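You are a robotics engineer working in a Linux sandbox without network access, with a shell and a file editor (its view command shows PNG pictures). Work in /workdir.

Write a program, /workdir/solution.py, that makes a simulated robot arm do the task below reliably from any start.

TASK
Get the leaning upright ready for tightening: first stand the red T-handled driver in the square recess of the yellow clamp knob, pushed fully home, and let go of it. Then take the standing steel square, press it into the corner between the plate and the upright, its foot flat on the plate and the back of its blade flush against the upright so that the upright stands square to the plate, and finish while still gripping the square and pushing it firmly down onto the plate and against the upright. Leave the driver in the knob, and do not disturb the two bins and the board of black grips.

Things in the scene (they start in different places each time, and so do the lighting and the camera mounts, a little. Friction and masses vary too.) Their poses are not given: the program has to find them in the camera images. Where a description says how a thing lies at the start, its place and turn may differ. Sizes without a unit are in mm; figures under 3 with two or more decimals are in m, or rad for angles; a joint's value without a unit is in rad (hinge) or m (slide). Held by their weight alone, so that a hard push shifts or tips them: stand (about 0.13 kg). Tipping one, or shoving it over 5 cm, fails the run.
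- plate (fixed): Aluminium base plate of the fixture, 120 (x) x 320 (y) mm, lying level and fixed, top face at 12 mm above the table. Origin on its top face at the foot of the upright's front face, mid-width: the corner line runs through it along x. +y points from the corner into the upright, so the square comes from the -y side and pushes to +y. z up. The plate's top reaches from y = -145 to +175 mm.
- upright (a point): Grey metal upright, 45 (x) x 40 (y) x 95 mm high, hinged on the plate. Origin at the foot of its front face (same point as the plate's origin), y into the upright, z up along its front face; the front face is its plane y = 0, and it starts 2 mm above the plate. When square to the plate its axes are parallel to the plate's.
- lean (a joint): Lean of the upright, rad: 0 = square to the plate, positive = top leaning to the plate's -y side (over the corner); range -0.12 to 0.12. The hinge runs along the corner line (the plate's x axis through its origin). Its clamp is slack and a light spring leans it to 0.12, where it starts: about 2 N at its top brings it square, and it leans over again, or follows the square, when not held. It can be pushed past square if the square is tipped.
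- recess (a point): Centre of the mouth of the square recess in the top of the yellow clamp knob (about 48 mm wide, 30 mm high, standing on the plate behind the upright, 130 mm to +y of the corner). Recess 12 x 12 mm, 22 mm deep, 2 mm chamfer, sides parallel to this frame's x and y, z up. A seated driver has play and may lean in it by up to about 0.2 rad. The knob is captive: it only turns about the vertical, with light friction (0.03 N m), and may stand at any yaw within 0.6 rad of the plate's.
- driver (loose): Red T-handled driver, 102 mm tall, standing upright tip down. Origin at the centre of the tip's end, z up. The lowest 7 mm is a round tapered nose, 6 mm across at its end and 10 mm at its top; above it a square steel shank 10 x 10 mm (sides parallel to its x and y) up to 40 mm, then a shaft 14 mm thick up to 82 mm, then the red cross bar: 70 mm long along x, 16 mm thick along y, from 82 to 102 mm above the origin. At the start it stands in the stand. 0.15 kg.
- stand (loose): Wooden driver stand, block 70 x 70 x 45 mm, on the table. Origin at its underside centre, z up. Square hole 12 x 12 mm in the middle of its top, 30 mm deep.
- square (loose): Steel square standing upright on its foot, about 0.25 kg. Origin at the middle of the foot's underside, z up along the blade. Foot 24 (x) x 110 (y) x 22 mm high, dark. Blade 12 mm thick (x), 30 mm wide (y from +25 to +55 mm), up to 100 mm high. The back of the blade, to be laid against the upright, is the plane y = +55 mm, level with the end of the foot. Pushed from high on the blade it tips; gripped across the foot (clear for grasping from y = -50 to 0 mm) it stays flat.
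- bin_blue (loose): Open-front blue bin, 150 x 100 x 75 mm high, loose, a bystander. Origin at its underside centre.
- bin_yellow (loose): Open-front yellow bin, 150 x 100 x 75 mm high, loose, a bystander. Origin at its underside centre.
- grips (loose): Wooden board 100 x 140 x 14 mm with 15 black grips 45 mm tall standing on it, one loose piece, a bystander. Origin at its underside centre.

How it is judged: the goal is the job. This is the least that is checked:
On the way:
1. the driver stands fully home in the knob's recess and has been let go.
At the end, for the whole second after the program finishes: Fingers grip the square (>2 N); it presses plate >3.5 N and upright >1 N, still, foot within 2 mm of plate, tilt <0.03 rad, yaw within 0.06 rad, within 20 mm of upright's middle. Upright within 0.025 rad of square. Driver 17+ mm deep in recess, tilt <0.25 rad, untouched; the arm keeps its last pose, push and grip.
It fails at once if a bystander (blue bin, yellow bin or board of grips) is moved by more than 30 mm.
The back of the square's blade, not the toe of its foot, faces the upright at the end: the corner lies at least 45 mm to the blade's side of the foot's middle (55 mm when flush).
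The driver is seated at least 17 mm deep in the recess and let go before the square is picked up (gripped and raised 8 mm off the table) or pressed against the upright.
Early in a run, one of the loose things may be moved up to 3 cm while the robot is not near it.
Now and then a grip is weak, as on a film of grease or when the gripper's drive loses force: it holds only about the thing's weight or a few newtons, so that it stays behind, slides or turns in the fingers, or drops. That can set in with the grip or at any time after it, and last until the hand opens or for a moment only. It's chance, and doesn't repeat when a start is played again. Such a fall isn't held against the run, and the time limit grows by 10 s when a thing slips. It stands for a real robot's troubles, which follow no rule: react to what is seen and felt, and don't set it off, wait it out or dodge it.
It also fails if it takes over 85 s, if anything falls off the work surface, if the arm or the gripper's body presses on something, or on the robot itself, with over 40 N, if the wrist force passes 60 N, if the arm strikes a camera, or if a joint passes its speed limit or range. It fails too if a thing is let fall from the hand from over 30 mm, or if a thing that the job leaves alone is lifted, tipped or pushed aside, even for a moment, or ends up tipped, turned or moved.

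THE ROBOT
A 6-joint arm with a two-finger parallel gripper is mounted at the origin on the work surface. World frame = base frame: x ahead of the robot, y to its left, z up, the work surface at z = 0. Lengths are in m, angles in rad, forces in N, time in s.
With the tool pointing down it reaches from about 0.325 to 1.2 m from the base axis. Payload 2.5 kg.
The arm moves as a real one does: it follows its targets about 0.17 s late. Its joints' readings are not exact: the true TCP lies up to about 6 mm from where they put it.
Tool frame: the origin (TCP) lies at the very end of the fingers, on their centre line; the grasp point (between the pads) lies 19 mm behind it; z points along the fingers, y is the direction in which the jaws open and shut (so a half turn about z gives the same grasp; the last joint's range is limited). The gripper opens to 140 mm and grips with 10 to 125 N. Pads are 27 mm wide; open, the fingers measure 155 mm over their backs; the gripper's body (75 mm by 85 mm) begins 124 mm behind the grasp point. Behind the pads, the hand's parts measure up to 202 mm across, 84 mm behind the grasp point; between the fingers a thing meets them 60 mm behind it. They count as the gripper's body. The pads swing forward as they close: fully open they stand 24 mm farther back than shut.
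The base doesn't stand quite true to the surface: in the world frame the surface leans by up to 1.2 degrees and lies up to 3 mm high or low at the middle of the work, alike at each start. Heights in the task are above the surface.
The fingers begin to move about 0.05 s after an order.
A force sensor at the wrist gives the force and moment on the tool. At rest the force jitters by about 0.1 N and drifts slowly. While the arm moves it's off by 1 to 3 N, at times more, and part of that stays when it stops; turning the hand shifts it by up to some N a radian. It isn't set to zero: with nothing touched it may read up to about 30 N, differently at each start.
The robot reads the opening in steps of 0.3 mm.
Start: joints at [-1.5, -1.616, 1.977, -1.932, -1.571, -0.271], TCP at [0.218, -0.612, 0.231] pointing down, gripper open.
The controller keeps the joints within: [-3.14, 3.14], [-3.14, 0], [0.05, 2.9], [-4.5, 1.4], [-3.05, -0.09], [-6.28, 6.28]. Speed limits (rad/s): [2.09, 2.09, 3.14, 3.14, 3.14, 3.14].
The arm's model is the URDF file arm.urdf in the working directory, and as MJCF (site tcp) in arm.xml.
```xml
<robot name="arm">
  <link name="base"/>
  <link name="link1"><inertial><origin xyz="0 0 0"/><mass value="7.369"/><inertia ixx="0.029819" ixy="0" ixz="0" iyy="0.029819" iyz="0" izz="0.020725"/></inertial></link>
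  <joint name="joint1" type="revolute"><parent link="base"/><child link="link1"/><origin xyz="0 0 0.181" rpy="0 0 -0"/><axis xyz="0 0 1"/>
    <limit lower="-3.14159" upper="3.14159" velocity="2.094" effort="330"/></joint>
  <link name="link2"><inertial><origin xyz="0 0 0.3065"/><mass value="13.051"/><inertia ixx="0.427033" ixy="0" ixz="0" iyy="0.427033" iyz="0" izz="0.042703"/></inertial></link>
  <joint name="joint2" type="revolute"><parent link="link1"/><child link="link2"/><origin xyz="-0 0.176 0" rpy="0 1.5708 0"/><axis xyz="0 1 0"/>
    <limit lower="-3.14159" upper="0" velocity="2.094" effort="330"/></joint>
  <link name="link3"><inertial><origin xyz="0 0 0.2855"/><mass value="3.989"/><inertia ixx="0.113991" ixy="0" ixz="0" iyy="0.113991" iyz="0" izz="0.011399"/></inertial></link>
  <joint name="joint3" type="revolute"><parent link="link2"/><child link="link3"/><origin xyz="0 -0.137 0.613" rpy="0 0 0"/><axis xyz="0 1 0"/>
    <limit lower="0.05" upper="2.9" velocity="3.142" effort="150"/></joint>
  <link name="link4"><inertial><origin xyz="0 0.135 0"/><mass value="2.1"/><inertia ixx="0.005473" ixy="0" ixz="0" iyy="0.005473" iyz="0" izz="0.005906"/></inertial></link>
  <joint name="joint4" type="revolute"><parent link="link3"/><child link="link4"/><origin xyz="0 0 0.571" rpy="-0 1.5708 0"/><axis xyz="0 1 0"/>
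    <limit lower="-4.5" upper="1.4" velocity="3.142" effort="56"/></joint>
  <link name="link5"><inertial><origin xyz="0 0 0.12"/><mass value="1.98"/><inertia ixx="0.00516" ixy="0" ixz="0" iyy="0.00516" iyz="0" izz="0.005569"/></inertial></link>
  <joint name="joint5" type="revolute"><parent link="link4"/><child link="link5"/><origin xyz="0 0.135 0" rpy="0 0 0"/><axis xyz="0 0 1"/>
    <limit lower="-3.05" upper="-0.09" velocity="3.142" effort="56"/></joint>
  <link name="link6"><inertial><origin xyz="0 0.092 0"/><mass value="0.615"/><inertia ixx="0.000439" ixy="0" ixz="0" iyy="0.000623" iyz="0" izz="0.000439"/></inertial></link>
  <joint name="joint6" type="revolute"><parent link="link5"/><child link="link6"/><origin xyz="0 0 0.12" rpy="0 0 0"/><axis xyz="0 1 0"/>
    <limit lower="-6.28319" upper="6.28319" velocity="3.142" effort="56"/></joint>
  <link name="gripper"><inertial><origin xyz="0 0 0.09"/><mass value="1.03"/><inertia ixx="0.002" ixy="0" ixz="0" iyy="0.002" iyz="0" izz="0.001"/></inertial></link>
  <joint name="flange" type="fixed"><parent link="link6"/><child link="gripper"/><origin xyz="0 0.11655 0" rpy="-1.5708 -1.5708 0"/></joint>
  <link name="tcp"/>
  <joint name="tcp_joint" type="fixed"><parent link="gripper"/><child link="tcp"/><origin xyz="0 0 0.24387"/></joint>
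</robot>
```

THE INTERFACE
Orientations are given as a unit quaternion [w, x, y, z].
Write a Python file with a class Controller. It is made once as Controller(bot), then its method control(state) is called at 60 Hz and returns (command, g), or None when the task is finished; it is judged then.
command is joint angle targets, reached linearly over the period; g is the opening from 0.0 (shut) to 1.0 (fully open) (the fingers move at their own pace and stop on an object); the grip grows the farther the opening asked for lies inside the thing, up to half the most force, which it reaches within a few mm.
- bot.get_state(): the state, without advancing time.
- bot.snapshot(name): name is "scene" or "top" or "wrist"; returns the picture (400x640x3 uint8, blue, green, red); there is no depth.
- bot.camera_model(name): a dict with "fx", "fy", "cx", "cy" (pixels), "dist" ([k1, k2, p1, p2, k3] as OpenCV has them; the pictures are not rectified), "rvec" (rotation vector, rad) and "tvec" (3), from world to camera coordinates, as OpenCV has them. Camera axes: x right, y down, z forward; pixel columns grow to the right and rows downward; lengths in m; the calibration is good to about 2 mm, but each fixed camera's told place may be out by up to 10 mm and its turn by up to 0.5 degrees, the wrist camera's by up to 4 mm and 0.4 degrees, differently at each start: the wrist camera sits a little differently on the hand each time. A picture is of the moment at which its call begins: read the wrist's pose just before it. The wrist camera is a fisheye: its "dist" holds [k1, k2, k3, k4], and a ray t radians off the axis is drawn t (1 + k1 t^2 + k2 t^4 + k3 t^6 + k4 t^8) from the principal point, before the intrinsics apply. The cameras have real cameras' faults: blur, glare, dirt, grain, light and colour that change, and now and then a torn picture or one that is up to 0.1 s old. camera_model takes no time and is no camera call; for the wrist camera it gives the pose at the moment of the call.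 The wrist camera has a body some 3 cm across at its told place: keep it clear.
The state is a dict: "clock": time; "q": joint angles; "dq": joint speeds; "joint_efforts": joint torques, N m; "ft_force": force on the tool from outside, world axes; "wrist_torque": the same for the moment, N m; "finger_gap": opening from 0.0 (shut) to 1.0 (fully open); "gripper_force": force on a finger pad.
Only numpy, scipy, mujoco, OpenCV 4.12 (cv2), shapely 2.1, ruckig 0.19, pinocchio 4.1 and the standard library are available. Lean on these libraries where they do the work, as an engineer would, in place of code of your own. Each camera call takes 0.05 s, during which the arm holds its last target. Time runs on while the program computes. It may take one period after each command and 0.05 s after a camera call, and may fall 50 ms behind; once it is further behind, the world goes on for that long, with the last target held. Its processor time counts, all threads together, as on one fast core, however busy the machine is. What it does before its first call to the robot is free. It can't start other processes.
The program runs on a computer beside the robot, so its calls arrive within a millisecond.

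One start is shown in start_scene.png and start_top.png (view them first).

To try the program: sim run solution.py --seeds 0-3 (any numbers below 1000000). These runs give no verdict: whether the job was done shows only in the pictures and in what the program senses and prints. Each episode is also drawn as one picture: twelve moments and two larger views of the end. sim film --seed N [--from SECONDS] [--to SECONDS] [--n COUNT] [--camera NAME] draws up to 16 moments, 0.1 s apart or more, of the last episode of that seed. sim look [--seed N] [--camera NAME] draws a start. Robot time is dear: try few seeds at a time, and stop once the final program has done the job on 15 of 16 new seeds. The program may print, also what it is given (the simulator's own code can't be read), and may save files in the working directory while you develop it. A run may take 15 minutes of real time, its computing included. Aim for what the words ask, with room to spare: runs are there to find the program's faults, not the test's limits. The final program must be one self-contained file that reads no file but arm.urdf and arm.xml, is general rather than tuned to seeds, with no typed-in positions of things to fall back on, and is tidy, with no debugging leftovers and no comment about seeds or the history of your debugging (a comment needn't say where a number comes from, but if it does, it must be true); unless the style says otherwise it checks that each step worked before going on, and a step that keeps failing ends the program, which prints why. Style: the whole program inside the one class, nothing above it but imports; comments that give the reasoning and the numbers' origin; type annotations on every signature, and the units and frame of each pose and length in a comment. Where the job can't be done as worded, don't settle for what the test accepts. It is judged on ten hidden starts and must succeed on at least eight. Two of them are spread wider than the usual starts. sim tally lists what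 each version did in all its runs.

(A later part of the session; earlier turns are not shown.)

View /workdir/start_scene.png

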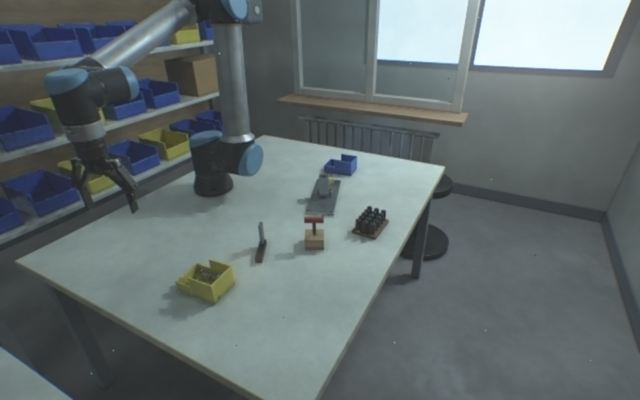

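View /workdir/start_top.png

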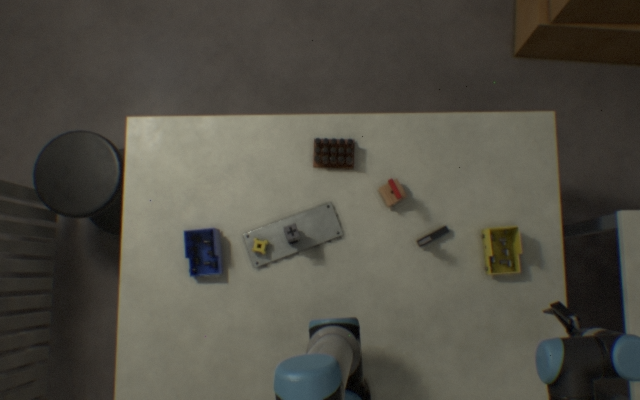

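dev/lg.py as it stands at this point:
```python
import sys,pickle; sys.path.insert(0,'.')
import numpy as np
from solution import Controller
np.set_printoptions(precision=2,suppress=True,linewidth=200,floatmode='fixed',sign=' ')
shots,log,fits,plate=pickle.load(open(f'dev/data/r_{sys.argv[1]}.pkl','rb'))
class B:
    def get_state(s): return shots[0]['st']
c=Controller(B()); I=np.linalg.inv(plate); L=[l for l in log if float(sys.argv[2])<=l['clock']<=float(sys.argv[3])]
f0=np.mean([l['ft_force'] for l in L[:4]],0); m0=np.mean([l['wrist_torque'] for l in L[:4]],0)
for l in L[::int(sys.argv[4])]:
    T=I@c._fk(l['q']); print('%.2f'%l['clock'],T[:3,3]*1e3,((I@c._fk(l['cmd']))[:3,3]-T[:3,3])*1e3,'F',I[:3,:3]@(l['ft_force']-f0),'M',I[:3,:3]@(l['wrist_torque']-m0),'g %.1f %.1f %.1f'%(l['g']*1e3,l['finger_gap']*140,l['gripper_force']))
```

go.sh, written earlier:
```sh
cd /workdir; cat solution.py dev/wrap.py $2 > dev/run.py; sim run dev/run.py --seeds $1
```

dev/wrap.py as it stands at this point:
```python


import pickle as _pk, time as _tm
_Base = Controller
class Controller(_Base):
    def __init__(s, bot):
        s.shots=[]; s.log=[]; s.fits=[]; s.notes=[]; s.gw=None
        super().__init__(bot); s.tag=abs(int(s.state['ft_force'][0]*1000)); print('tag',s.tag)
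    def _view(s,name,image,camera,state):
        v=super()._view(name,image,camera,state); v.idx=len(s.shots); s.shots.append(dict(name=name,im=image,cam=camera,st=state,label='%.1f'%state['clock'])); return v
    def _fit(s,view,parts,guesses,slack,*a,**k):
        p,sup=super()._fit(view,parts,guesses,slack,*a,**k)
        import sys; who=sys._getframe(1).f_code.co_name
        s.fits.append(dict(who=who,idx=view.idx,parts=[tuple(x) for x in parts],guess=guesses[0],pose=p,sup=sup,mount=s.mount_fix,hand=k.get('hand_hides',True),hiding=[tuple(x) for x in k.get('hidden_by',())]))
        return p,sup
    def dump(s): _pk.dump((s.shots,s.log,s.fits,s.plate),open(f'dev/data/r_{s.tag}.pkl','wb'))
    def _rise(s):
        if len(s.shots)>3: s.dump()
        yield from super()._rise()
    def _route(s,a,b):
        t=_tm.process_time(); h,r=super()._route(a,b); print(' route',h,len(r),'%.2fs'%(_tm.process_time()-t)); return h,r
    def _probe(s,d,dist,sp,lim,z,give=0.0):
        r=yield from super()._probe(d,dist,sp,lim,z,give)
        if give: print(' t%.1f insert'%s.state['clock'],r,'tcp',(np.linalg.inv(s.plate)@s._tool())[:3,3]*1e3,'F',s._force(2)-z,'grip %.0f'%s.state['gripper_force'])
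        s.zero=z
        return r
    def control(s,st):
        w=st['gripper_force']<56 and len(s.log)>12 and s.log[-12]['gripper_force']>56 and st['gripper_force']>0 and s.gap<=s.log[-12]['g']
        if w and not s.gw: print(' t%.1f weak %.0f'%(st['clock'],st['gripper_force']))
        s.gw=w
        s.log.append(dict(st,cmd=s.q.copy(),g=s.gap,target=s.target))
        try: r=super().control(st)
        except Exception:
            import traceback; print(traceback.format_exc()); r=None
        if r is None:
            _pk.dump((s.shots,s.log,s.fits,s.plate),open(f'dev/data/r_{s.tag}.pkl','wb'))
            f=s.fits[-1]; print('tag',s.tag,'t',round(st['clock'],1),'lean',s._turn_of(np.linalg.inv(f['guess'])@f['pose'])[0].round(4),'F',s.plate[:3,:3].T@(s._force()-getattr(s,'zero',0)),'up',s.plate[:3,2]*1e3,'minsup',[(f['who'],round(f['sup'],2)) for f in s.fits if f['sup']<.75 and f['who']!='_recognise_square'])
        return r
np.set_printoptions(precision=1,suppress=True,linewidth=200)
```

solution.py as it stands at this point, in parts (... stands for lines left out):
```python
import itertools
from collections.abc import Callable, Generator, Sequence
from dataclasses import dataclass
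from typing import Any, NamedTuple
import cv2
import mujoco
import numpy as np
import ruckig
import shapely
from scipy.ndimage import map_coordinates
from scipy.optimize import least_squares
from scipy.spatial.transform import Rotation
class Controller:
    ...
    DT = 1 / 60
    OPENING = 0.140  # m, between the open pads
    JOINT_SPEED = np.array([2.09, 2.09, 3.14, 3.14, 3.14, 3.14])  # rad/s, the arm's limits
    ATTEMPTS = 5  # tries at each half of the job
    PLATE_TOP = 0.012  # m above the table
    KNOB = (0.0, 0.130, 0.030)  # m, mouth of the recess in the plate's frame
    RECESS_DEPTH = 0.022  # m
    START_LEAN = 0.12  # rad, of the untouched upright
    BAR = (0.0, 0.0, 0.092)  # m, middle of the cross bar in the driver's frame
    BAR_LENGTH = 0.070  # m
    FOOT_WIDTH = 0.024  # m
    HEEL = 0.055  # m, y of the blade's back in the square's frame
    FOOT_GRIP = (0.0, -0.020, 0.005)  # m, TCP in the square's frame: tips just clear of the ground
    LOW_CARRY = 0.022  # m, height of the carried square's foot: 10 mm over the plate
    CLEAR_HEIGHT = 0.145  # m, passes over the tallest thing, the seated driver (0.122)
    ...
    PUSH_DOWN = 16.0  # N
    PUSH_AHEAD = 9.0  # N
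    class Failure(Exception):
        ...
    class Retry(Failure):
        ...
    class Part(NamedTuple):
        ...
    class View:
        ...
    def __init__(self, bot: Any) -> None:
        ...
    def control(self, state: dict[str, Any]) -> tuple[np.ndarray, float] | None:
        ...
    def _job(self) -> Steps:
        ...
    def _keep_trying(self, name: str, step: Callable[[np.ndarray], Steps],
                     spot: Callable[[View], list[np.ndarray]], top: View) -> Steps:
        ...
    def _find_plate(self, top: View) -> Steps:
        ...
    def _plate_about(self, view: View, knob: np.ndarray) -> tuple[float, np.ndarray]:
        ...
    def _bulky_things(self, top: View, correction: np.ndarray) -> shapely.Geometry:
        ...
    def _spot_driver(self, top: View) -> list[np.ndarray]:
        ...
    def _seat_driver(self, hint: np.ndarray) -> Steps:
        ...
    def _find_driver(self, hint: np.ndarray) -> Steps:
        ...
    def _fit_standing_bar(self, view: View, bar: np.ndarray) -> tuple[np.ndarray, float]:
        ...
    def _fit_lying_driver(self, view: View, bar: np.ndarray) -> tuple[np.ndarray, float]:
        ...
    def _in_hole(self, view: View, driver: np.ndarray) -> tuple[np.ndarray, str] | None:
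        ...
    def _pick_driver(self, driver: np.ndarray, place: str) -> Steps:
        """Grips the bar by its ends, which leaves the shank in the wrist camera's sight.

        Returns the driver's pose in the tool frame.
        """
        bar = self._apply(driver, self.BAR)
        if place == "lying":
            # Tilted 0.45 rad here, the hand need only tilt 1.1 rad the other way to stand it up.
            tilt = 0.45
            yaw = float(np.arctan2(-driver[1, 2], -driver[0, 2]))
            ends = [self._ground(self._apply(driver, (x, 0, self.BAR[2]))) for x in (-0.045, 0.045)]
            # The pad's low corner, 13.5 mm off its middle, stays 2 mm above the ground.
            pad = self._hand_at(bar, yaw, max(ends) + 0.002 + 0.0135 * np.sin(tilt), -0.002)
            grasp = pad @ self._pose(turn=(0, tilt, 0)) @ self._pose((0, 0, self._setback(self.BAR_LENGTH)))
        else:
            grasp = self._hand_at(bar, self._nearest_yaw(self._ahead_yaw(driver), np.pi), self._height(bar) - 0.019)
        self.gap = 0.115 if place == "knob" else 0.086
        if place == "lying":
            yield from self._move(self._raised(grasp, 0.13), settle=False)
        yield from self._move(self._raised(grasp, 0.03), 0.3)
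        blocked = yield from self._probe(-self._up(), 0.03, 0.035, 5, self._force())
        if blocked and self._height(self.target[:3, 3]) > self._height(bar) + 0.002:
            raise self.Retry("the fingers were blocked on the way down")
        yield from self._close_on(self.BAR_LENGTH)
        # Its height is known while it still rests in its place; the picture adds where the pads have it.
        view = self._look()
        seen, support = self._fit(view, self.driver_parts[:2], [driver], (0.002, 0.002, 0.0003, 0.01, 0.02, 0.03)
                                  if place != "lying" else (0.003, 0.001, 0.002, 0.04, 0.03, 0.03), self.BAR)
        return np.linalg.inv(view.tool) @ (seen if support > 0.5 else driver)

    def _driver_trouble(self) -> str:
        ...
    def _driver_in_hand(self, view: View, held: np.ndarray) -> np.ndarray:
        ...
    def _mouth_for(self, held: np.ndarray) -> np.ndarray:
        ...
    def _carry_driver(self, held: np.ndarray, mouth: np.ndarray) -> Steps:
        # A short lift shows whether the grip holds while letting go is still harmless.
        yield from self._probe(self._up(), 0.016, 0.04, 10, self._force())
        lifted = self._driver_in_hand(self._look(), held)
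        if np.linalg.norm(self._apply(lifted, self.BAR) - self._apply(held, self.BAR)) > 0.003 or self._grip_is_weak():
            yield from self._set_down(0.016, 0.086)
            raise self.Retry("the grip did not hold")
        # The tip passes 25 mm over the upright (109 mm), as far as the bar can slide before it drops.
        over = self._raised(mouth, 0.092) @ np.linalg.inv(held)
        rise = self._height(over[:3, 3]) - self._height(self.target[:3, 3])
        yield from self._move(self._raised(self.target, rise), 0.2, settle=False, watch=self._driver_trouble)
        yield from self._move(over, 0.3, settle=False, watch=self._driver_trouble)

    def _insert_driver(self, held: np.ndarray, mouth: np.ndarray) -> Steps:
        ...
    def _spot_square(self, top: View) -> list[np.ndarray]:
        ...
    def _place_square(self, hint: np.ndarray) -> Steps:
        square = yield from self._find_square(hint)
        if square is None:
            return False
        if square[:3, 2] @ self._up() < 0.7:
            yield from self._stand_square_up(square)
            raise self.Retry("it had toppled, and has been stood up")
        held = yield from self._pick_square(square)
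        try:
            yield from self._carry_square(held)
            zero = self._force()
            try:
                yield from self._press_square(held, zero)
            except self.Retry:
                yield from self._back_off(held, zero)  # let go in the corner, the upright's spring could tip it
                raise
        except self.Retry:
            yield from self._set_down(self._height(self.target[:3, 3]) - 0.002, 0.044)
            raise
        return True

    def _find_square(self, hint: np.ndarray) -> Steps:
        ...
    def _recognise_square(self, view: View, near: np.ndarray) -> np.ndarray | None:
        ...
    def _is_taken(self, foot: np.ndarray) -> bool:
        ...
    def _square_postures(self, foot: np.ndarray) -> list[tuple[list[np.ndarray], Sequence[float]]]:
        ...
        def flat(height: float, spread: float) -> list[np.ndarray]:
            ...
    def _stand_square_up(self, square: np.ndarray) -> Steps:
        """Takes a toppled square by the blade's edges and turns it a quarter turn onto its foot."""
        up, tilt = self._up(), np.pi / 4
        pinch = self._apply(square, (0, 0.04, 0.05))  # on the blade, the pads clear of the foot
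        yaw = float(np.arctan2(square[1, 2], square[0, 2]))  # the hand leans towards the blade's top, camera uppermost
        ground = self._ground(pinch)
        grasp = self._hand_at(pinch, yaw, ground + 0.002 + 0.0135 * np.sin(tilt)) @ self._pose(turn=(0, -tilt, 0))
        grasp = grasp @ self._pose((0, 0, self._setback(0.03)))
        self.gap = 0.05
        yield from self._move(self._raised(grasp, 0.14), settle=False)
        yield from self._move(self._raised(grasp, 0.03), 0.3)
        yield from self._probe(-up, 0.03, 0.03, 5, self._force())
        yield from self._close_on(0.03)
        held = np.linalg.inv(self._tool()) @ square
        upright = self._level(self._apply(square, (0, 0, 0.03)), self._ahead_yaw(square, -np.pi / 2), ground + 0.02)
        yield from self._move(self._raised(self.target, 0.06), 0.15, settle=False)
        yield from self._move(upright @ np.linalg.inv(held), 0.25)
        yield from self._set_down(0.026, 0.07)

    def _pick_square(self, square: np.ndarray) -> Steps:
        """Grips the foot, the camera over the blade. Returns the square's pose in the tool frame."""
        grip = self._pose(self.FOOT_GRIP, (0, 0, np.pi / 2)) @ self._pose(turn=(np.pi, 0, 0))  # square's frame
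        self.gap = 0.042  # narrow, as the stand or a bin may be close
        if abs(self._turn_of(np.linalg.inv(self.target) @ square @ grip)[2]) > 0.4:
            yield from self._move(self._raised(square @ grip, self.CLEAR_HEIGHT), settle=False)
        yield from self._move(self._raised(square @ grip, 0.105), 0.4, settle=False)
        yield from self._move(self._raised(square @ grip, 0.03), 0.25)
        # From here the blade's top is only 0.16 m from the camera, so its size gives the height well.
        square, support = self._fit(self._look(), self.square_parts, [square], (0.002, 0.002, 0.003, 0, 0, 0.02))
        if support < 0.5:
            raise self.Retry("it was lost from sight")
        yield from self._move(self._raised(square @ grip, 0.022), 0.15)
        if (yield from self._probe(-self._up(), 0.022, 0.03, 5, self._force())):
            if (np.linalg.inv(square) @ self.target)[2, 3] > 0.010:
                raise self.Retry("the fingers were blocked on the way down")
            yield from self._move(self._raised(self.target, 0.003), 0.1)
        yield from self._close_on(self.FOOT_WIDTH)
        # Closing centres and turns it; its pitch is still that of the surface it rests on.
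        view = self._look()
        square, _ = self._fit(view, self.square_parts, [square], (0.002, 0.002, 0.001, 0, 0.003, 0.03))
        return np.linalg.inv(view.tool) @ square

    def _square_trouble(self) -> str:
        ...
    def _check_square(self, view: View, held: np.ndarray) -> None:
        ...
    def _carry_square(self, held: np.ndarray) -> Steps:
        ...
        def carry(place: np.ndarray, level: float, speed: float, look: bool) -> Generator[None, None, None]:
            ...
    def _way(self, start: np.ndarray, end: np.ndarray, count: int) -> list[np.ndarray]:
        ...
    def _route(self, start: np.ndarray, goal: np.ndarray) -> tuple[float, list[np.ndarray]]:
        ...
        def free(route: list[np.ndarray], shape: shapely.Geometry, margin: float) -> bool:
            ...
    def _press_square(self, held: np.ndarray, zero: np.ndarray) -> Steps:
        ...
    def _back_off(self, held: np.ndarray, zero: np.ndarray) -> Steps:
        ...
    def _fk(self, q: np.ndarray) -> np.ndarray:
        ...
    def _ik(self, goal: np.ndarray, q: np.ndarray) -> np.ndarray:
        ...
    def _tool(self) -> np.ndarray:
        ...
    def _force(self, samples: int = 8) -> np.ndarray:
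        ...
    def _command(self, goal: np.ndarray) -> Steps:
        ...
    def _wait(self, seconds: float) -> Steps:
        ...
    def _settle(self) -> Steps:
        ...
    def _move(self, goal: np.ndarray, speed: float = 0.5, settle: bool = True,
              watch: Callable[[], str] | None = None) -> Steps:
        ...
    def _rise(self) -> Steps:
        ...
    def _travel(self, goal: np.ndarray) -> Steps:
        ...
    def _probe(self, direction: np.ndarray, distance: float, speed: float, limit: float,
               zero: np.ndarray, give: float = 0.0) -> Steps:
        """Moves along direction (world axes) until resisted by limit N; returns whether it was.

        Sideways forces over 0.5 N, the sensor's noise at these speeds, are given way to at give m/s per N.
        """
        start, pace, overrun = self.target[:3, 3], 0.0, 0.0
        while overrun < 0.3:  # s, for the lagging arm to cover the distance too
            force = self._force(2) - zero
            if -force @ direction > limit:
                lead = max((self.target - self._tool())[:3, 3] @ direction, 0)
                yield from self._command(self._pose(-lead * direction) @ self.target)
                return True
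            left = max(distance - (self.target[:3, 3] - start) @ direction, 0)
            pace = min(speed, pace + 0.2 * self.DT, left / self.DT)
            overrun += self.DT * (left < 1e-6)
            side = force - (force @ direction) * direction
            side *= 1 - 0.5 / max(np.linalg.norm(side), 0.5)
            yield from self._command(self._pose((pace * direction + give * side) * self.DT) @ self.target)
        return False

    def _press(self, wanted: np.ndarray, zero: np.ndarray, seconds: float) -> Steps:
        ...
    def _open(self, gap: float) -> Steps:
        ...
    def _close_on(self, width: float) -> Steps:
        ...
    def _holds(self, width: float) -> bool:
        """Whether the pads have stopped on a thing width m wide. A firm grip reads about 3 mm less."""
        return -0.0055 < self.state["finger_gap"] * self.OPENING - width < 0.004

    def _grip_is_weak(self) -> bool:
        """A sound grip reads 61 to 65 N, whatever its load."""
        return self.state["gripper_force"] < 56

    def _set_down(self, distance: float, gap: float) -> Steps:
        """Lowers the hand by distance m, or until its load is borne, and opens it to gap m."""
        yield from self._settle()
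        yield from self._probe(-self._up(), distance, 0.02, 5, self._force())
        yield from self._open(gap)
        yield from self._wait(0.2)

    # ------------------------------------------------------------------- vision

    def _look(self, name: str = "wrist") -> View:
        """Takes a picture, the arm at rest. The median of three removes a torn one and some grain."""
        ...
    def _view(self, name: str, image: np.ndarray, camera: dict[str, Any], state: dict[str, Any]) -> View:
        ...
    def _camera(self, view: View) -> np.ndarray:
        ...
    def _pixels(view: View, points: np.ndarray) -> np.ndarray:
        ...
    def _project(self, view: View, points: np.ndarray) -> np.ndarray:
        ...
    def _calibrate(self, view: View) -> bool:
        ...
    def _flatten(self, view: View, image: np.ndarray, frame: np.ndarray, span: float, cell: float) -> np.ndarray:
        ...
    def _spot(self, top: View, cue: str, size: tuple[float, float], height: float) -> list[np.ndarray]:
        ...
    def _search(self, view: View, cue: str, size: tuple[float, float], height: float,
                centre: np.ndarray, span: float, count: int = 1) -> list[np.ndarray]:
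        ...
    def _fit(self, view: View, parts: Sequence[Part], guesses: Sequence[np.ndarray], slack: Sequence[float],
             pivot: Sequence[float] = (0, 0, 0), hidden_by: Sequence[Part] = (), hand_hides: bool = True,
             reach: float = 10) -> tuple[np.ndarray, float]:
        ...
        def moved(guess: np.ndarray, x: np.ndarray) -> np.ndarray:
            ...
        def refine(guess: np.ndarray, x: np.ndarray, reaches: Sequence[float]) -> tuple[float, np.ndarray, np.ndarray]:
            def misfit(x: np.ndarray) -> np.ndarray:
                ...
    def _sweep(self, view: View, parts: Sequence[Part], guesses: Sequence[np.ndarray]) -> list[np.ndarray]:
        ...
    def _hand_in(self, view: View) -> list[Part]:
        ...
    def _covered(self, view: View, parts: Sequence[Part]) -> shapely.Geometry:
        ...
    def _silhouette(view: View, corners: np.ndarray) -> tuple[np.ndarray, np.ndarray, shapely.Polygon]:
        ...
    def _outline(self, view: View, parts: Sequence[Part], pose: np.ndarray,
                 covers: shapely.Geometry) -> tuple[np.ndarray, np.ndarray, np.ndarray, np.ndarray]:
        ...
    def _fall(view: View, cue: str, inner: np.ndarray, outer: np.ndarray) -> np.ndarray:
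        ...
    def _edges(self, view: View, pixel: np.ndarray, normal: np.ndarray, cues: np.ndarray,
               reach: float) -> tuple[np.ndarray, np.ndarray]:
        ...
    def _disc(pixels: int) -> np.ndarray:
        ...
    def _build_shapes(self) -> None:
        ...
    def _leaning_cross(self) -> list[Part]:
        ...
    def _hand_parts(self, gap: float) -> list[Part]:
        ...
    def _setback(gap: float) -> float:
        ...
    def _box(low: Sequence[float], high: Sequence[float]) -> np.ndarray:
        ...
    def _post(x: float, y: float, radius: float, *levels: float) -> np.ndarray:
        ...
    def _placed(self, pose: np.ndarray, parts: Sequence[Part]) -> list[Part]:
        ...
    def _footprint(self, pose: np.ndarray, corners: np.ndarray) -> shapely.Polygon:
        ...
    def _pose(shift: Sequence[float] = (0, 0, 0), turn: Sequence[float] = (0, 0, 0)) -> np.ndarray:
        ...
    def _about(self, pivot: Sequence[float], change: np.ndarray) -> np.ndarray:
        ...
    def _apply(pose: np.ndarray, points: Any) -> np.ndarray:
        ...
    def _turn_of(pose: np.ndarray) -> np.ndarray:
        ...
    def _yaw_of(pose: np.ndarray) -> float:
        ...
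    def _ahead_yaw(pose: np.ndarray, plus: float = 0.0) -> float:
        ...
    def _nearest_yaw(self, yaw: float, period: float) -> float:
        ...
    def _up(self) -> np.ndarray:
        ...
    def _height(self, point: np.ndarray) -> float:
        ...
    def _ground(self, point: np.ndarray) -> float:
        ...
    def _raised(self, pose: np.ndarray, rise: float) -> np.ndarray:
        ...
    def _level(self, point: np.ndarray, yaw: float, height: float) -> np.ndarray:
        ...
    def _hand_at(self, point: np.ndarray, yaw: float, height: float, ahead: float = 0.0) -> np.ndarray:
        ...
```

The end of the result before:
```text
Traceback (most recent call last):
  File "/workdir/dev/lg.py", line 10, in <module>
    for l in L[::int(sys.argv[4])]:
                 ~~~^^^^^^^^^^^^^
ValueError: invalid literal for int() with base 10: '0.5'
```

```bash
cd /workdir && cat > dev/fB.py <<'E'

_W = Controller
class Controller(_W):
    # lets go of the driver low over the table so that it falls over
    n=0
    def _carry_driver(s,held,mouth):
        s.n+=1
        if s.n==1:
            yield from s._move(s._raised(s.target,0.05),0.2,False)
            d=mouth[:3,3]-s.target[:3,3]; d[2]=0
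            p=s._pose(0.35*d+np.array([0.05,0,0]))@s.target
            yield from s._move(p,0.3,False)
            yield from s._move(s._raised(p,-0.045)@s._pose(turn=(0,0.2,0)),0.2)
            s.gap=0.14
            yield from s._wait(0.8)
            raise s.Retry('it has dropped')
        yield from super()._carry_driver(held,mouth)
E
bash dev/go.sh 13 dev/fB.py
```

```text
seed 13: ran (55.79 s, 1.07 s of it while the program computed)
  peaks (forces smoothed over 0.04 s; joint_speed as a share of its limit): {'wrist_N': 18.81, 'joint_speed': 0.76}
  printed:
    tag 2080
    seating the driver: it has dropped
     t31.9 insert True tcp [ -0.4 130.3  94.3] F [0.8 0.4 9.5] grip 64
     route 0.022 1 0.02s
    Done: the driver is seated and the square is pressed into the corner.
    tag 2080 t 54.4 lean -0.003 F [-1.6 -9.  16.9] up [ -7.4 -19.7 999.8] minsup [('_fit_standing_bar', 0.4), ('_fit_standing_bar', 0.4)]
seed 13 drawn, picture: /workdir/pics/film_18_13.png
1 run
```

```bash
cd /workdir && python3 dev/fits.py 2080 | head -40; sim film --seed 13 --from 14 --to 36 --n 16
```

```text
(1, '_calibrate', 4) 0.1 sup 0.96 n 120 d [-0.7  1.6 -4.4] [-0.1  0.   0.8] h 253.5
(2, '_calibrate', 4) 3.2 sup 1.00 n 120 d [-0.  -0.   0.2] [0.  0.1 0.2] h 199.8
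(2, '_find_plate', 6) 3.2 sup 1.00 n 86 d [ 0.9  1.  -0.5] [20.7 -4.1 -1.2] h 12.0
(2, '_find_plate', 5) 3.2 sup 0.92 n 66 d [-0.  -0.1  0. ] [  -0.    -0.  1133.5] h 42.0
(3, '_fit_standing_bar', 1) 5.5 sup 0.99 n 85 d [-1.8  7.4 -2.3] [ 72.9  -0.8 -42.1] h 14.7
(3, '_in_hole', 1) 5.5 sup 1.00 n 95 d [-2.2  2.9  0.8] [0.  0.  9.4] h 0.8
(4, '_pick_driver', 2) 8.6 sup 0.95 n 97 d [ 0.   1.  -0.1] [ 9.6  1.1 -0.2] h 15.8
(5, '_fit_standing_bar', 1) 14.8 sup 0.40 n 84 d [ 7.  -1.1 -1.3] [ 3.5 -0.1 46.9] h 15.7
(5, '_fit_lying_driver', 3) 14.8 sup 0.95 n 115 d [-2.8  1.5 -4. ] [25.1 26.3  9. ] h 5.7
(6, '_fit_standing_bar', 1) 16.4 sup 0.40 n 85 d [ 4.8  5.7 -5.4] [ 62.2  -3.3 -55.5] h 11.6
(6, '_fit_lying_driver', 3) 16.4 sup 0.96 n 124 d [-4.7  3.1 -2.1] [50.4 28.3 -4.6] h 7.3
(7, '_pick_driver', 2) 22.0 sup 1.00 n 135 d [ 0.4  1.2 -0.9] [15.6 -3.  -2.2] h 8.6
(8, '_driver_in_hand', 3) 22.4 sup 0.94 n 177 d [-0.3  1.3 -0.1] [16.7  2.7  1.7] h 10.2
(9, '_driver_in_hand', 3) 27.7 sup 0.98 n 177 d [-0.4  3.4 -0. ] [39.2  0.6  0.3] h 67.9
(9, '_insert_driver', 9) 27.7 sup 0.87 n 103 d [ 1.2  1.1 -0.5] [0. 0. 0.] h 11.5
(10, '_driver_in_hand', 3) 32.1 sup 0.87 n 178 d [0.  2.7 0. ] [30.3 -0.  -1.6] h 17.6
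(11, '_fit_standing_bar', 1) 33.7 sup 1.00 n 107 d [  0.7 -13.5  -0.7] [ 5.1 19.7 -6.9] h 16.3
(12, '_recognise_square', 4) 36.6 sup 0.87 n 134 d [1.4 1.1 2.9] [ 0.   0.  79.4] h 2.9
(13, '_pick_square', 4) 38.7 sup 0.90 n 227 d [-0.3 -0.   1.2] [-0.   0.   0.9] h 4.1
(14, '_pick_square', 4) 41.4 sup 0.76 n 238 d [ 0.3 -0.4 -0.5] [-0.  -0.2 -1.3] h 3.6
(15, '_check_square', 4) 42.6 sup 0.76 n 238 d [ 0.  -0.3 -0.6] [-4.   0.4  0.3] h 21.3
(16, '_check_square', 4) 44.6 sup 0.78 n 237 d [ 0.1 -0.5 -1.1] [-4.7  1.1 -0.3] h 20.8
(17, '_check_square', 4) 47.3 sup 0.80 n 237 d [ 0.  -0.6 -1.2] [-5.3  1.9 -0.3] h 16.7
(18, '_press_square', 2) 47.4 sup 0.98 n 110 d [-0.8 -1.1  0.1] [0. 0. 0.] h 12.1
(19, '_press_square', 2) 54.1 sup 0.98 n 131 d [-0.  0.  0.] [-3.  0.  0.] h 12.1
up [ -7.4 -19.7 999.8]
picture: /workdir/pics/part_2_13.png
```

View /workdir/pics/part_2_13.png

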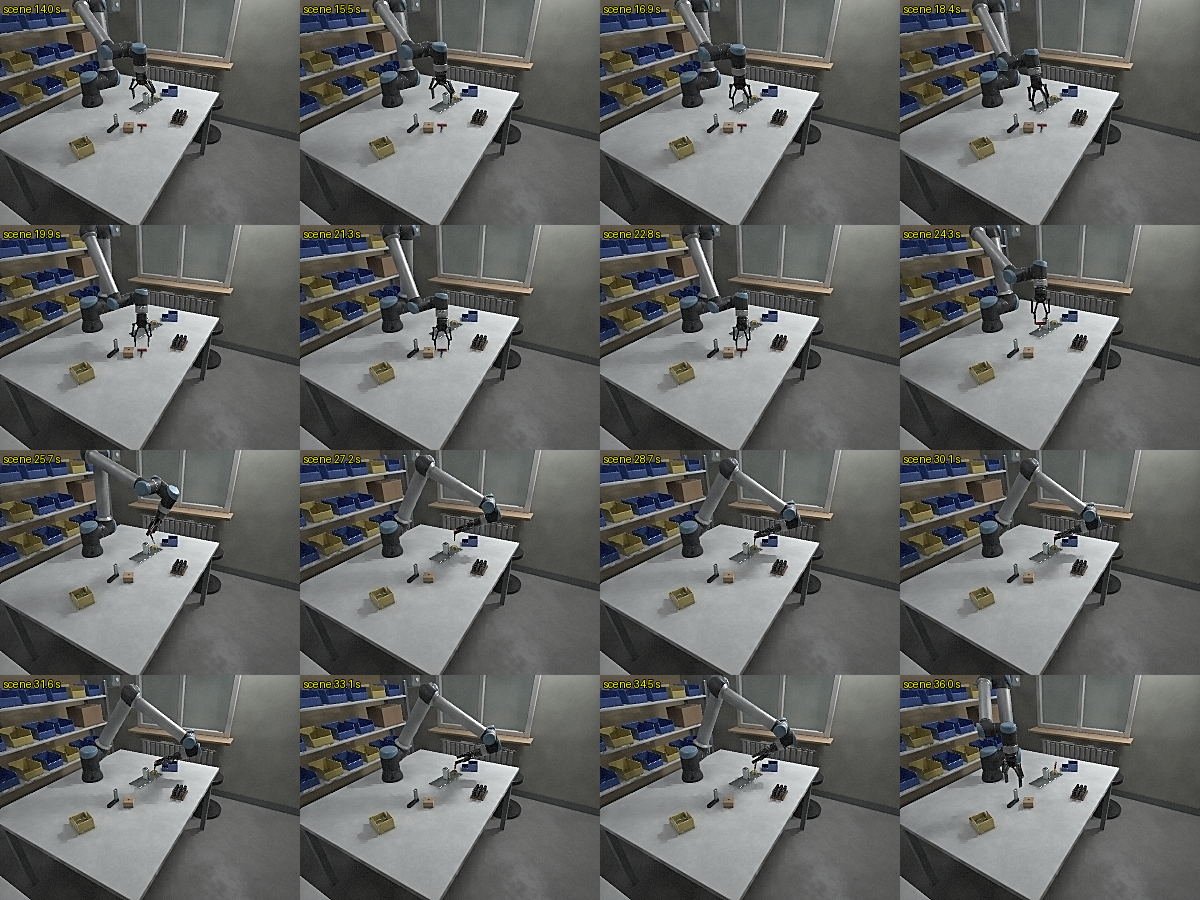

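```bash
cd /workdir && cat > dev/fC.py <<'E'

_W = Controller
class Controller(_W):
    # skips the driver; drops the square while it is half over the plate's edge
    held=None; dropped=False; loose=None
    def _seat_driver(s,h):
        yield from s._find_driver(h)
        return True
    def _carry_square(s,held):
        s.held=held
        yield from super()._carry_square(held)
    def control(s,st):
        r=super().control(st)
        if r is not None and s.held is not None and not s.dropped:
            p=s._tool()@s.held
            if s._ground(s._apply(p,(0,0.02,0)))>0: s.dropped=True; s.loose=0.03; print(' drop',st['clock'])
        if r is not None and s.loose:
            if s.gap>0.03: s.loose=None
            else: r=(r[0],s.loose/0.14)
        return r
E
cat > dev/fD.py <<'E'

_W = Controller
class Controller(_W):
    # skips the driver; lets go of the square tipped sideways so that it topples
    n=0
    def _seat_driver(s,h):
        yield from s._find_driver(h)
        return True
    def _carry_square(s,held):
        s.n+=1
        if s.n==1:
            yield from s._move(s._raised(s.target,0.02),0.1)
            yield from s._move(s.target@s._pose(turn=(0.45,0,0)),0.2)
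            s.gap=0.14
            yield from s._wait(1.0)
            yield from s._move(s._raised(s.target,0.1),0.3)
            s.notes.append(1)
            raise s.Retry('it has dropped')
        yield from super()._carry_square(held)
    def _set_down(s,d,g):
        if s.notes: s.notes.clear(); return
        yield from super()._set_down(d,g)
E
bash dev/go.sh 14 dev/fC.py; bash dev/go.sh 15 dev/fD.py
```

```text
seed 14: ran (37.08 s, 1.2 s of it while the program computed)
  peaks (forces smoothed over 0.04 s; joint_speed as a share of its limit): {'wrist_N': 52.92, 'joint_speed': 0.6}
  printed:
    tag 5492
     route 0.022 1 0.04s
     drop 16.275
     t16.3 weak 19
    pressing the square home: the grip has weakened
     route 0.022 1 0.03s
    Done: the driver is seated and the square is pressed into the corner.
    tag 5492 t 35.8 lean -0.0024 F [-0.8 -8.6 15.5] up [  1.6 -16.3 999.9] minsup []
seed 14 drawn, picture: /workdir/pics/film_19_14.png
1 run
seed 15: ran (52.1 s, 1.42 s of it while the program computed)
  peaks (forces smoothed over 0.04 s; joint_speed as a share of its limit): {'wrist_N': 16.39, 'joint_speed': 0.64}
  printed:
    tag 1989
    pressing the square home: it has dropped
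    pressing the square home: it had toppled, and has been stood up
     route 0.022 1 0.03s
    Done: the driver is seated and the square is pressed into the corner.
    tag 1989 t 50.7 lean -0.0036 F [-1.3 -8.9 16.3] up [  0.2 -10.6 999.9] minsup []
seed 15 drawn, picture: /workdir/pics/film_20_15.png
1 run
```

```bash
cd /workdir && python3 dev/lg.py 5492 15.8 19 4; python3 dev/fits.py 5492 | tail -22; python3 dev/fits.py 1989 | tail -32
```

View /workdir/pics/film_20_15.png

```text
15.81 [   9.13 -232.90   15.44] [-0.75 12.72  0.15] F [-0.14  0.48 -0.03] M [ 0.00  0.00 -0.01] g 15.3 20.9 61.0
15.88 [   8.81 -228.01   15.47] [-0.95 15.50  0.13] F [ 0.05 -0.18 -0.21] M [ 0.00  0.01 -0.00] g 15.3 20.9 61.0
15.94 [   8.42 -221.91   15.46] [-1.09 17.38  0.14] F [-0.56 -0.31  0.38] M [ 0.03  0.01 -0.00] g 15.3 20.9 61.0
16.01 [   7.94 -214.87   15.43] [-1.15 18.33  0.17] F [-0.10  0.56  0.01] M [ 0.06  0.01  0.00] g 15.3 20.9 61.0
16.07 [   7.43 -207.31   15.45] [-1.18 18.74  0.15] F [-0.38  0.27  0.05] M [ 0.08  0.02  0.00] g 15.3 20.9 61.0
16.14 [   6.94 -199.47   15.46] [-1.22 18.89  0.14] F [-0.57 -0.06  0.20] M [ 0.09  0.01 -0.00] g 15.3 20.9 61.0
16.21 [   6.37 -191.56   15.43] [-1.18 18.96  0.17] F [ 0.33  0.13 -0.21] M [ 0.10  0.00  0.01] g 15.3 20.9 61.0
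16.27 [   5.84 -183.62   15.43] [-1.19 19.01  0.17] F [-0.24  0.40 -0.22] M [ 0.10  0.02  0.00] g 15.3 20.9 61.0
16.34 [   5.33 -175.66   15.45] [-1.22 19.02  0.15] F [-0.13  0.49  0.24] M [ 0.11  0.03  0.01] g 15.3 23.2 18.9
16.41 [   4.91 -167.82   15.52] [-0.80 11.18  0.08] F [-0.06  0.74  2.81] M [ 0.31  0.01  0.00] g 15.3 29.8 0.0
16.48 [   4.49 -162.04   15.55] [-0.38  5.41  0.05] F [-0.29  1.11  2.55] M [ 0.35  0.04  0.00] g 15.3 30.1 0.0
16.54 [   4.25 -159.00   15.57] [-0.14  2.37  0.02] F [-0.18  0.99  2.87] M [ 0.27  0.01  0.00] g 15.3 30.1 0.0
16.61 [   4.18 -157.66   15.58] [-0.07  1.03  0.01] F [ 0.13  0.69  2.76] M [ 0.23  0.02  0.00] g 15.3 30.1 0.0
16.68 [   4.13 -157.07   15.57] [-0.01  0.44  0.03] F [ 0.21  0.22  2.55] M [ 0.21  0.01  0.00] g 15.3 30.1 0.0
16.74 [   4.09 -156.76   15.58] [ 0.02  0.12  0.02] F [ 0.13  0.12  2.87] M [ 0.19  0.02  0.01] g 15.3 30.1 0.0
16.81 [   4.15 -156.73   15.62] [-0.04  0.09 -0.03] F [-0.06  0.15  2.84] M [ 0.19  0.02  0.00] g 15.3 30.1 0.0
16.88 [   4.10 -156.64   15.61] [ 0.01  0.00 -0.01] F [ 0.08  0.03  2.88] M [ 0.19  0.02 -0.00] g 15.3 30.1 0.0
16.94 [   4.13 -156.63   15.61] [-0.02 -0.01 -0.01] F [ 0.15  0.16  2.78] M [ 0.19  0.02 -0.00] g 15.3 30.1 0.0
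17.01 [   4.12 -156.66   15.61] [-0.00  0.02 -0.34] F [ 0.10  0.17  2.72] M [ 0.18  0.02 -0.01] g 15.3 30.1 0.0
17.07 [   4.13 -156.66   15.54] [-0.02  0.03 -1.44] F [ 0.17  0.08  2.98] M [ 0.19  0.01 -0.00] g 15.3 30.1 0.0
17.14 [   4.20 -156.69   15.17] [-0.08  0.05 -2.41] F [ 0.12 -0.03  3.09] M [ 0.18  0.01  0.01] g 15.3 30.1 0.0
17.21 [   4.14 -156.64   14.24] [-0.03  0.01 -2.81] F [-0.04  0.11  2.70] M [ 0.18  0.03  0.00] g 15.3 30.1 0.0
17.27 [   4.15 -156.70   13.17] [-0.04  0.06 -3.07] F [-0.05  0.53  2.90] M [ 0.19  0.00 -0.00] g 15.3 30.1 0.0
17.34 [   4.12 -156.63   11.90] [-0.00 -0.00 -3.14] F [-0.09  0.33  2.69] M [ 0.20  0.02  0.00] g 15.3 30.1 0.0
17.41 [   4.11 -156.66   10.60] [ 0.00  0.03 -3.17] F [ 0.14  0.43  2.96] M [ 0.19  0.02  0.01] g 15.3 30.1 0.0
17.48 [   4.10 -156.64    9.28] [ 0.01  0.00 -3.18] F [ 0.15  0.24  2.83] M [ 0.19  0.03 -0.00] g 15.3 30.1 0.0
17.54 [   4.13 -156.65    7.99] [-0.02  0.01 -3.22] F [-0.07  0.22  2.67] M [ 0.19  0.02  0.00] g 15.3 30.1 0.0
17.61 [   4.11 -156.64    6.63] [ 0.00  0.01 -3.20] F [-0.16  0.10  2.64] M [ 0.19  0.02 -0.00] g 15.3 30.1 0.0
17.68 [   4.09 -156.62    5.30] [ 0.02 -0.01 -3.20] F [ 0.17  0.09  2.78] M [ 0.18  0.01 -0.01] g 15.3 30.1 0.0
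17.74 [   4.12 -156.64    3.99] [-0.00  0.00 -3.23] F [-0.04  0.53  2.65] M [ 0.18  0.00 -0.00] g 15.3 30.1 0.0
17.81 [   4.12 -156.63    2.63] [-0.01 -0.00 -3.20] F [-0.29  0.55  2.82] M [ 0.18  0.01 -0.00] g 15.3 30.1 0.0
17.88 [   4.17 -156.64    1.34] [-0.06  0.01 -3.24] F [-1.00  0.63  8.56] M [ 0.36  0.01 -0.00] g 15.3 30.1 3.5
17.94 [   4.58 -156.90    0.69] [-0.47  0.26  0.34] F [-21.97  14.48  62.66] M [ 6.11  7.96  0.28] g 44.0 30.1 30.2
18.01 [   4.78 -157.02    0.89] [-0.67  0.38  0.14] F [ 0.71 -0.29  3.25] M [ 0.13 -0.11  0.00] g 44.0 39.9 0.0
18.07 [   4.28 -156.73    0.71] [-0.17  0.09  0.32] F [-0.00  0.03  2.66] M [ 0.20  0.03  0.01] g 44.0 44.1 0.0
18.14 [   4.18 -156.66    0.83] [-0.07  0.02  0.20] F [ 0.12 -0.04  2.83] M [ 0.19  0.01  0.00] g 44.0 44.1 0.0
18.21 [   4.12 -156.64    0.94] [-0.01  0.01  0.09] F [ 0.03  0.13  2.77] M [ 0.19  0.02  0.01] g 44.0 44.1 0.0
18.27 [   4.12 -156.64    0.97] [-0.01  0.01  0.09] F [-0.04  0.07  2.78] M [ 0.19  0.03  0.01] g 115.0 44.1 0.0
18.34 [   4.13 -156.67    1.02] [-0.02  0.03  1.01] F [-0.08  0.03  2.63] M [ 0.19  0.01 -0.00] g 115.0 53.9 0.0
18.41 [   4.06 -156.62    1.26] [ 0.06 -0.02  4.33] F [-0.00 -0.15  2.47] M [ 0.19  0.01  0.01] g 115.0 70.5 0.0
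18.48 [   3.97 -156.54    2.44] [ 0.14 -0.10 10.02] F [ 0.03  0.14  2.01] M [ 0.19  0.01  0.01] g 115.0 87.1 0.0
18.54 [   3.97 -156.57    5.74] [ 0.15 -0.06 16.93] F [ 0.09  0.72  1.68] M [ 0.19  0.03 -0.00] g 115.0 103.8 0.0
18.61 [   3.86 -156.51   11.61] [ 0.25 -0.13 24.60] F [-0.30  0.41  1.25] M [ 0.18  0.01 -0.00] g 115.0 114.8 0.0
18.68 [   3.92 -156.56   20.67] [ 0.19 -0.07 32.04] F [-0.33  0.16  1.56] M [ 0.18  0.02  0.00] g 115.0 115.1 0.0
18.74 [   4.00 -156.57   32.79] [ 0.12 -0.07 37.86] F [-0.05  0.42  2.08] M [ 0.19  0.02  0.00] g 115.0 115.1 0.0
18.81 [   4.23 -156.73   47.68] [-0.11  0.10 40.53] F [ 0.07  1.01  2.00] M [ 0.19  0.01 -0.00] g 115.0 115.1 0.0
18.88 [   4.37 -156.88   64.12] [-0.26  0.24 39.54] F [-0.04  0.34  1.88] M [ 0.19  0.01 -0.00] g 115.0 115.1 0.0
18.94 [   4.58 -156.98   80.81] [-0.47  0.34 35.05] F [ 0.48 -0.26  1.83] M [ 0.18  0.01  0.00] g 115.0 115.1 0.0
(1, '_calibrate', 4) 0.1 sup 1.00 n 118 d [-2.4  0.2 -3. ] [ 0.1 -0.  -1. ] h 247.0
(2, '_calibrate', 4) 3.1 sup 0.97 n 118 d [-0.1 -0.2 -0. ] [ 0.1  0.  -0.8] h 200.9
(2, '_find_plate', 6) 3.1 sup 1.00 n 83 d [ 0.1 -0.  -1.4] [16.2 -2.5 -4. ] h 12.0
(2, '_find_plate', 5) 3.1 sup 0.94 n 64 d [ 0.2 -0.1  0. ] [  0.    0.  676.8] h 42.0
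(3, '_fit_standing_bar', 1) 5.4 sup 0.99 n 85 d [-1.4  4.8 -2. ] [53.4  8.6 74.2] h 15.0
(3, '_in_hole', 1) 5.4 sup 0.80 n 94 d [-2.3  3.4  0.9] [ 0.  -0.  -1.8] h 0.9
(4, '_recognise_square', 4) 7.0 sup 0.71 n 193 d [ 2.3 -0.8  0.4] [ 0.   0.  89.3] h 0.4
(5, '_pick_square', 4) 9.2 sup 0.96 n 226 d [0.3 0.6 0.6] [ 0.  -0.   0.7] h 1.0
(6, '_pick_square', 4) 12.0 sup 0.90 n 202 d [ 0.3 -0.2 -0.2] [ 0.  -0.5 -3.1] h 0.7
(7, '_check_square', 4) 13.1 sup 0.87 n 205 d [ 0.1 -0.2 -0.4] [-4.1  0.3 -0.3] h 21.3
(8, '_check_square', 4) 15.2 sup 0.89 n 200 d [0.  0.  0.2] [-4.1 -0.3 -0.1] h 22.0
(9, '_recognise_square', 4) 20.0 sup 0.85 n 153 d [ 2. -1.  1.] [   0.     0.  -107.6] h 13.0
(10, '_pick_square', 4) 22.3 sup 0.88 n 225 d [ 0.6 -0.2 -0.8] [ 0.  -0.  -4.2] h 12.2
(11, '_pick_square', 4) 25.1 sup 0.83 n 214 d [ 0.3 -0.2  0. ] [ 0.   0.2 -3.6] h 12.2
(12, '_check_square', 4) 26.1 sup 0.76 n 218 d [ 0.  -0.1 -0.1] [-6.   0.3 -0.4] h 21.7
(13, '_check_square', 4) 28.2 sup 0.75 n 220 d [0.  0.2 0.5] [-5.1 -0.1 -1. ] h 18.4
(14, '_press_square', 2) 28.3 sup 0.99 n 111 d [ 0.1 -0.3  0.1] [-0.  0. -0.] h 12.1
(15, '_press_square', 2) 35.5 sup 1.00 n 133 d [ 0. -0.  0.] [-2.4  0.  -0. ] h 12.1
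up [  1.6 -16.3 999.9]
(1, '_calibrate', 4) 0.1 sup 1.00 n 119 d [-0.6 -4.4 -5.1] [ 0.2 -0.  -0.6] h 245.2
(2, '_calibrate', 4) 2.9 sup 1.00 n 119 d [-0.  -0.1  0.1] [ 0.1 -0.  -0.9] h 201.4
(2, '_find_plate', 6) 2.9 sup 1.00 n 85 d [ 0.8  0.2 -1.8] [10.   3.6  1.4] h 12.0
(2, '_find_plate', 5) 2.9 sup 0.97 n 63 d [-0.2  0.   0. ] [  0.    0.  161.2] h 42.0
(3, '_fit_standing_bar', 1) 5.2 sup 0.96 n 85 d [-2.5  0.9 -3.2] [ 3.9  3.7 45.8] h 13.8
(3, '_in_hole', 1) 5.2 sup 0.87 n 92 d [-2.5 -2.2 -1. ] [ 0.  -0.   2.6] h -1.0
(4, '_recognise_square', 4) 6.7 sup 0.75 n 194 d [ 0.9  0.2 -0.5] [-0.   0.  50.8] h -0.5
(5, '_pick_square', 4) 9.2 sup 0.97 n 217 d [ 0.4  1.4 -0.3] [-0.  -0.   1.6] h -0.8
(6, '_pick_square', 4) 11.9 sup 0.93 n 203 d [ 0.3 -0.1 -0.6] [ 0.   0.7 -2.1] h -1.4
(7, '_recognise_square', 4) 19.0 sup 0.79 n 232 d [-0.3  1.7 22. ] [   -4.  -3063.2    48.9] h 11.8
(8, '_recognise_square', 4) 32.6 sup 0.77 n 157 d [ 9.9  1.4 -0.2] [ -0.   -0.  215.3] h -0.2
(9, '_pick_square', 4) 35.6 sup 0.95 n 223 d [ 0.5  0.9 -0.3] [-0.  -0.   2.3] h -0.5
(10, '_pick_square', 4) 38.4 sup 0.91 n 202 d [ 0.3 -0.1 -0.8] [-0.   0.5 -2.8] h -1.4
(11, '_check_square', 4) 39.6 sup 0.92 n 201 d [-0.1 -0.5 -0.4] [-7.   0.9  0.2] h 21.3
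(12, '_check_square', 4) 41.5 sup 0.94 n 199 d [ 0.  -0.5 -0.3] [-7.2  0.4  0.2] h 21.6
(13, '_check_square', 4) 44.0 sup 0.85 n 194 d [ 0.1 -1.2 -1.5] [-11.9   1.    0.1] h 16.4
(14, '_press_square', 2) 44.1 sup 0.99 n 104 d [ 0.3  0.5 -0.2] [-0. -0.  0.] h 11.8
(15, '_press_square', 2) 50.4 sup 0.98 n 131 d [0. 0. 0.] [-3.6 -0.  -0. ] h 11.8
up [  0.2 -10.6 999.9]
```

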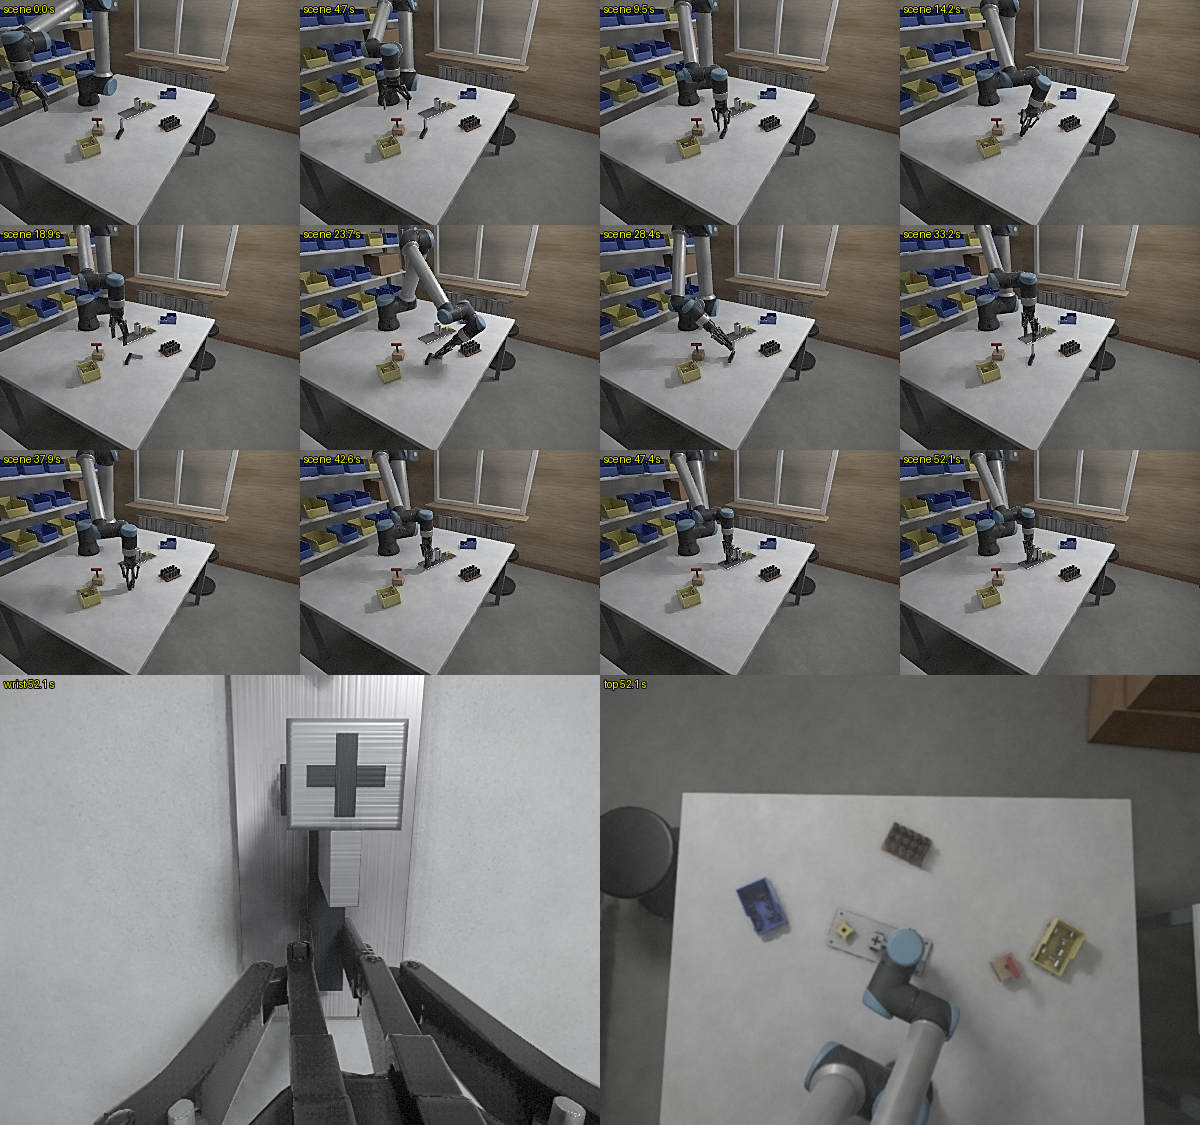

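```bash
cd /workdir && python3 - <<'E'
s=open('solution.py').read()
def rep(a,b):
    global s
    assert s.count(a)==1,(s.count(a),a)
    s=s.replace(a,b)
rep('''               zero: np.ndarray, give: float = 0.0) -> Steps:
        """Moves along direction (world axes) until resisted by limit N; returns whether it was.

        Sideways forces over 0.5 N, the sensor's noise at these speeds, are given way to at give m/s per N.
        """''','''               zero: np.ndarray, give: float = 0.0, creep: float = 0.0) -> Steps:
        """Moves distance m along direction (world axes) until resisted by limit N; returns whether it was.

        Sideways forces over 0.5 N, the sensor's noise at these speeds, are given way to at give m/s per N.
        The last creep m go at 7 mm/s: fingertips meeting the ground at 20 mm/s make over 50 N.
        """''')
rep("pace = min(speed, pace + 0.2 * self.DT, left / self.DT)","pace = min(speed if left > creep else 0.007, pace + 0.2 * self.DT, left / self.DT)")
rep('''    def _set_down(self, distance: float, gap: float) -> Steps:
        """Lowers the hand by distance m, or until its load is borne, and opens it to gap m."""
        yield from self._settle()
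        yield from self._probe(-self._up(), distance, 0.02, 5, self._force())
        yield from self._open(gap)
''','''    def _set_down(self, distance: float, width: float) -> Steps:
        """Lowers a thing width m wide by distance m, or until it is borne, and lets go of it."""
        yield from self._settle()
        if self._holds(width):
            yield from self._probe(-self._up(), distance, 0.03, 5, self._force(), creep=0.025)
        yield from self._open(width + 0.018)
''')
rep("self._set_down(0.016, 0.086)","self._set_down(0.016, self.BAR_LENGTH)")
rep("- 0.002, 0.044)","- 0.002, self.FOOT_WIDTH)")
rep("self._set_down(0.026, 0.07)","self._set_down(0.026, 0.03)")
rep("blocked = yield from self._probe(-self._up(), 0.03, 0.035, 5, self._force())","blocked = yield from self._probe(-self._up(), 0.03, 0.035, 5, self._force(), creep=0.008 * (place == \"lying\"))")
rep('''        yield from self._probe(-up, 0.03, 0.03, 5, self._force())
''','''        yield from self._probe(-up, 0.03, 0.03, 5, self._force(), creep=0.008)
''')
rep("0.022, 0.03, 5, self._force())):","0.022, 0.03, 5, self._force(), creep=0.002)):")
open('solution.py','w').write(s)
w=open('dev/wrap.py').read()
w=w.replace("z,give=0.0):","z,give=0.0,creep=0.0):").replace("lim,z,give)","lim,z,give,creep)")
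open('dev/wrap.py','w').write(w)
E
cat > dev/fC.py <<'E'

_W = Controller
class Controller(_W):
    # skips the driver; drops the square with only its heel over the plate; later spoils its pitch
    held=None; dropped=False; loose=None
    def _seat_driver(s,h):
        yield from s._find_driver(h)
        return True
    def _carry_square(s,held):
        s.held=held
        if s.dropped: held[:]=held@s._about(s.FOOT_GRIP,s._pose(turn=(-0.028,0,0)))
        yield from super()._carry_square(held)
    def _check_square(s,v,h):
        if not s.dropped: super()._check_square(v,h)
    def control(s,st):
        r=super().control(st)
        if r is not None and s.held is not None and not s.dropped:
            p=s._tool()@s.held
            if s._ground(s._apply(p,(0,0.05,0)))>0: s.dropped=True; s.loose=0.0241; print(' drop',st['clock'])
        if r is not None and s.loose:
            if s.gap>0.03: s.loose=None
            else: r=(r[0],s.loose/0.14)
        return r
E
bash dev/go.sh 16 dev/fC.py
```

```text
seed 16: ran (79.06 s, 1.89 s of it while the program computed)
  peaks (forces smoothed over 0.04 s; joint_speed as a share of its limit): {'wrist_N': 18.52, 'joint_speed': 0.52}
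  printed:
    tag 4853
     route 0.022 2 0.15s
     drop 17.175
     t17.2 weak 25
    pressing the square home: the grip has weakened
     route 0.022 1 0.04s
    pressing the square home: the blade is not seen flush in the corner
     route 0.022 1 0.04s
    Done: the driver is seated and the square is pressed into the corner.
    tag 4853 t 77.7 lean 0.0008 F [-0.9 -8.9 15.5] up [ -4.8 -14.9 999.9] minsup [('_pick_square', 0.72), ('_pick_square', 0.58)]
seed 16 drawn, picture: /workdir/pics/film_21_16.png
1 run
```

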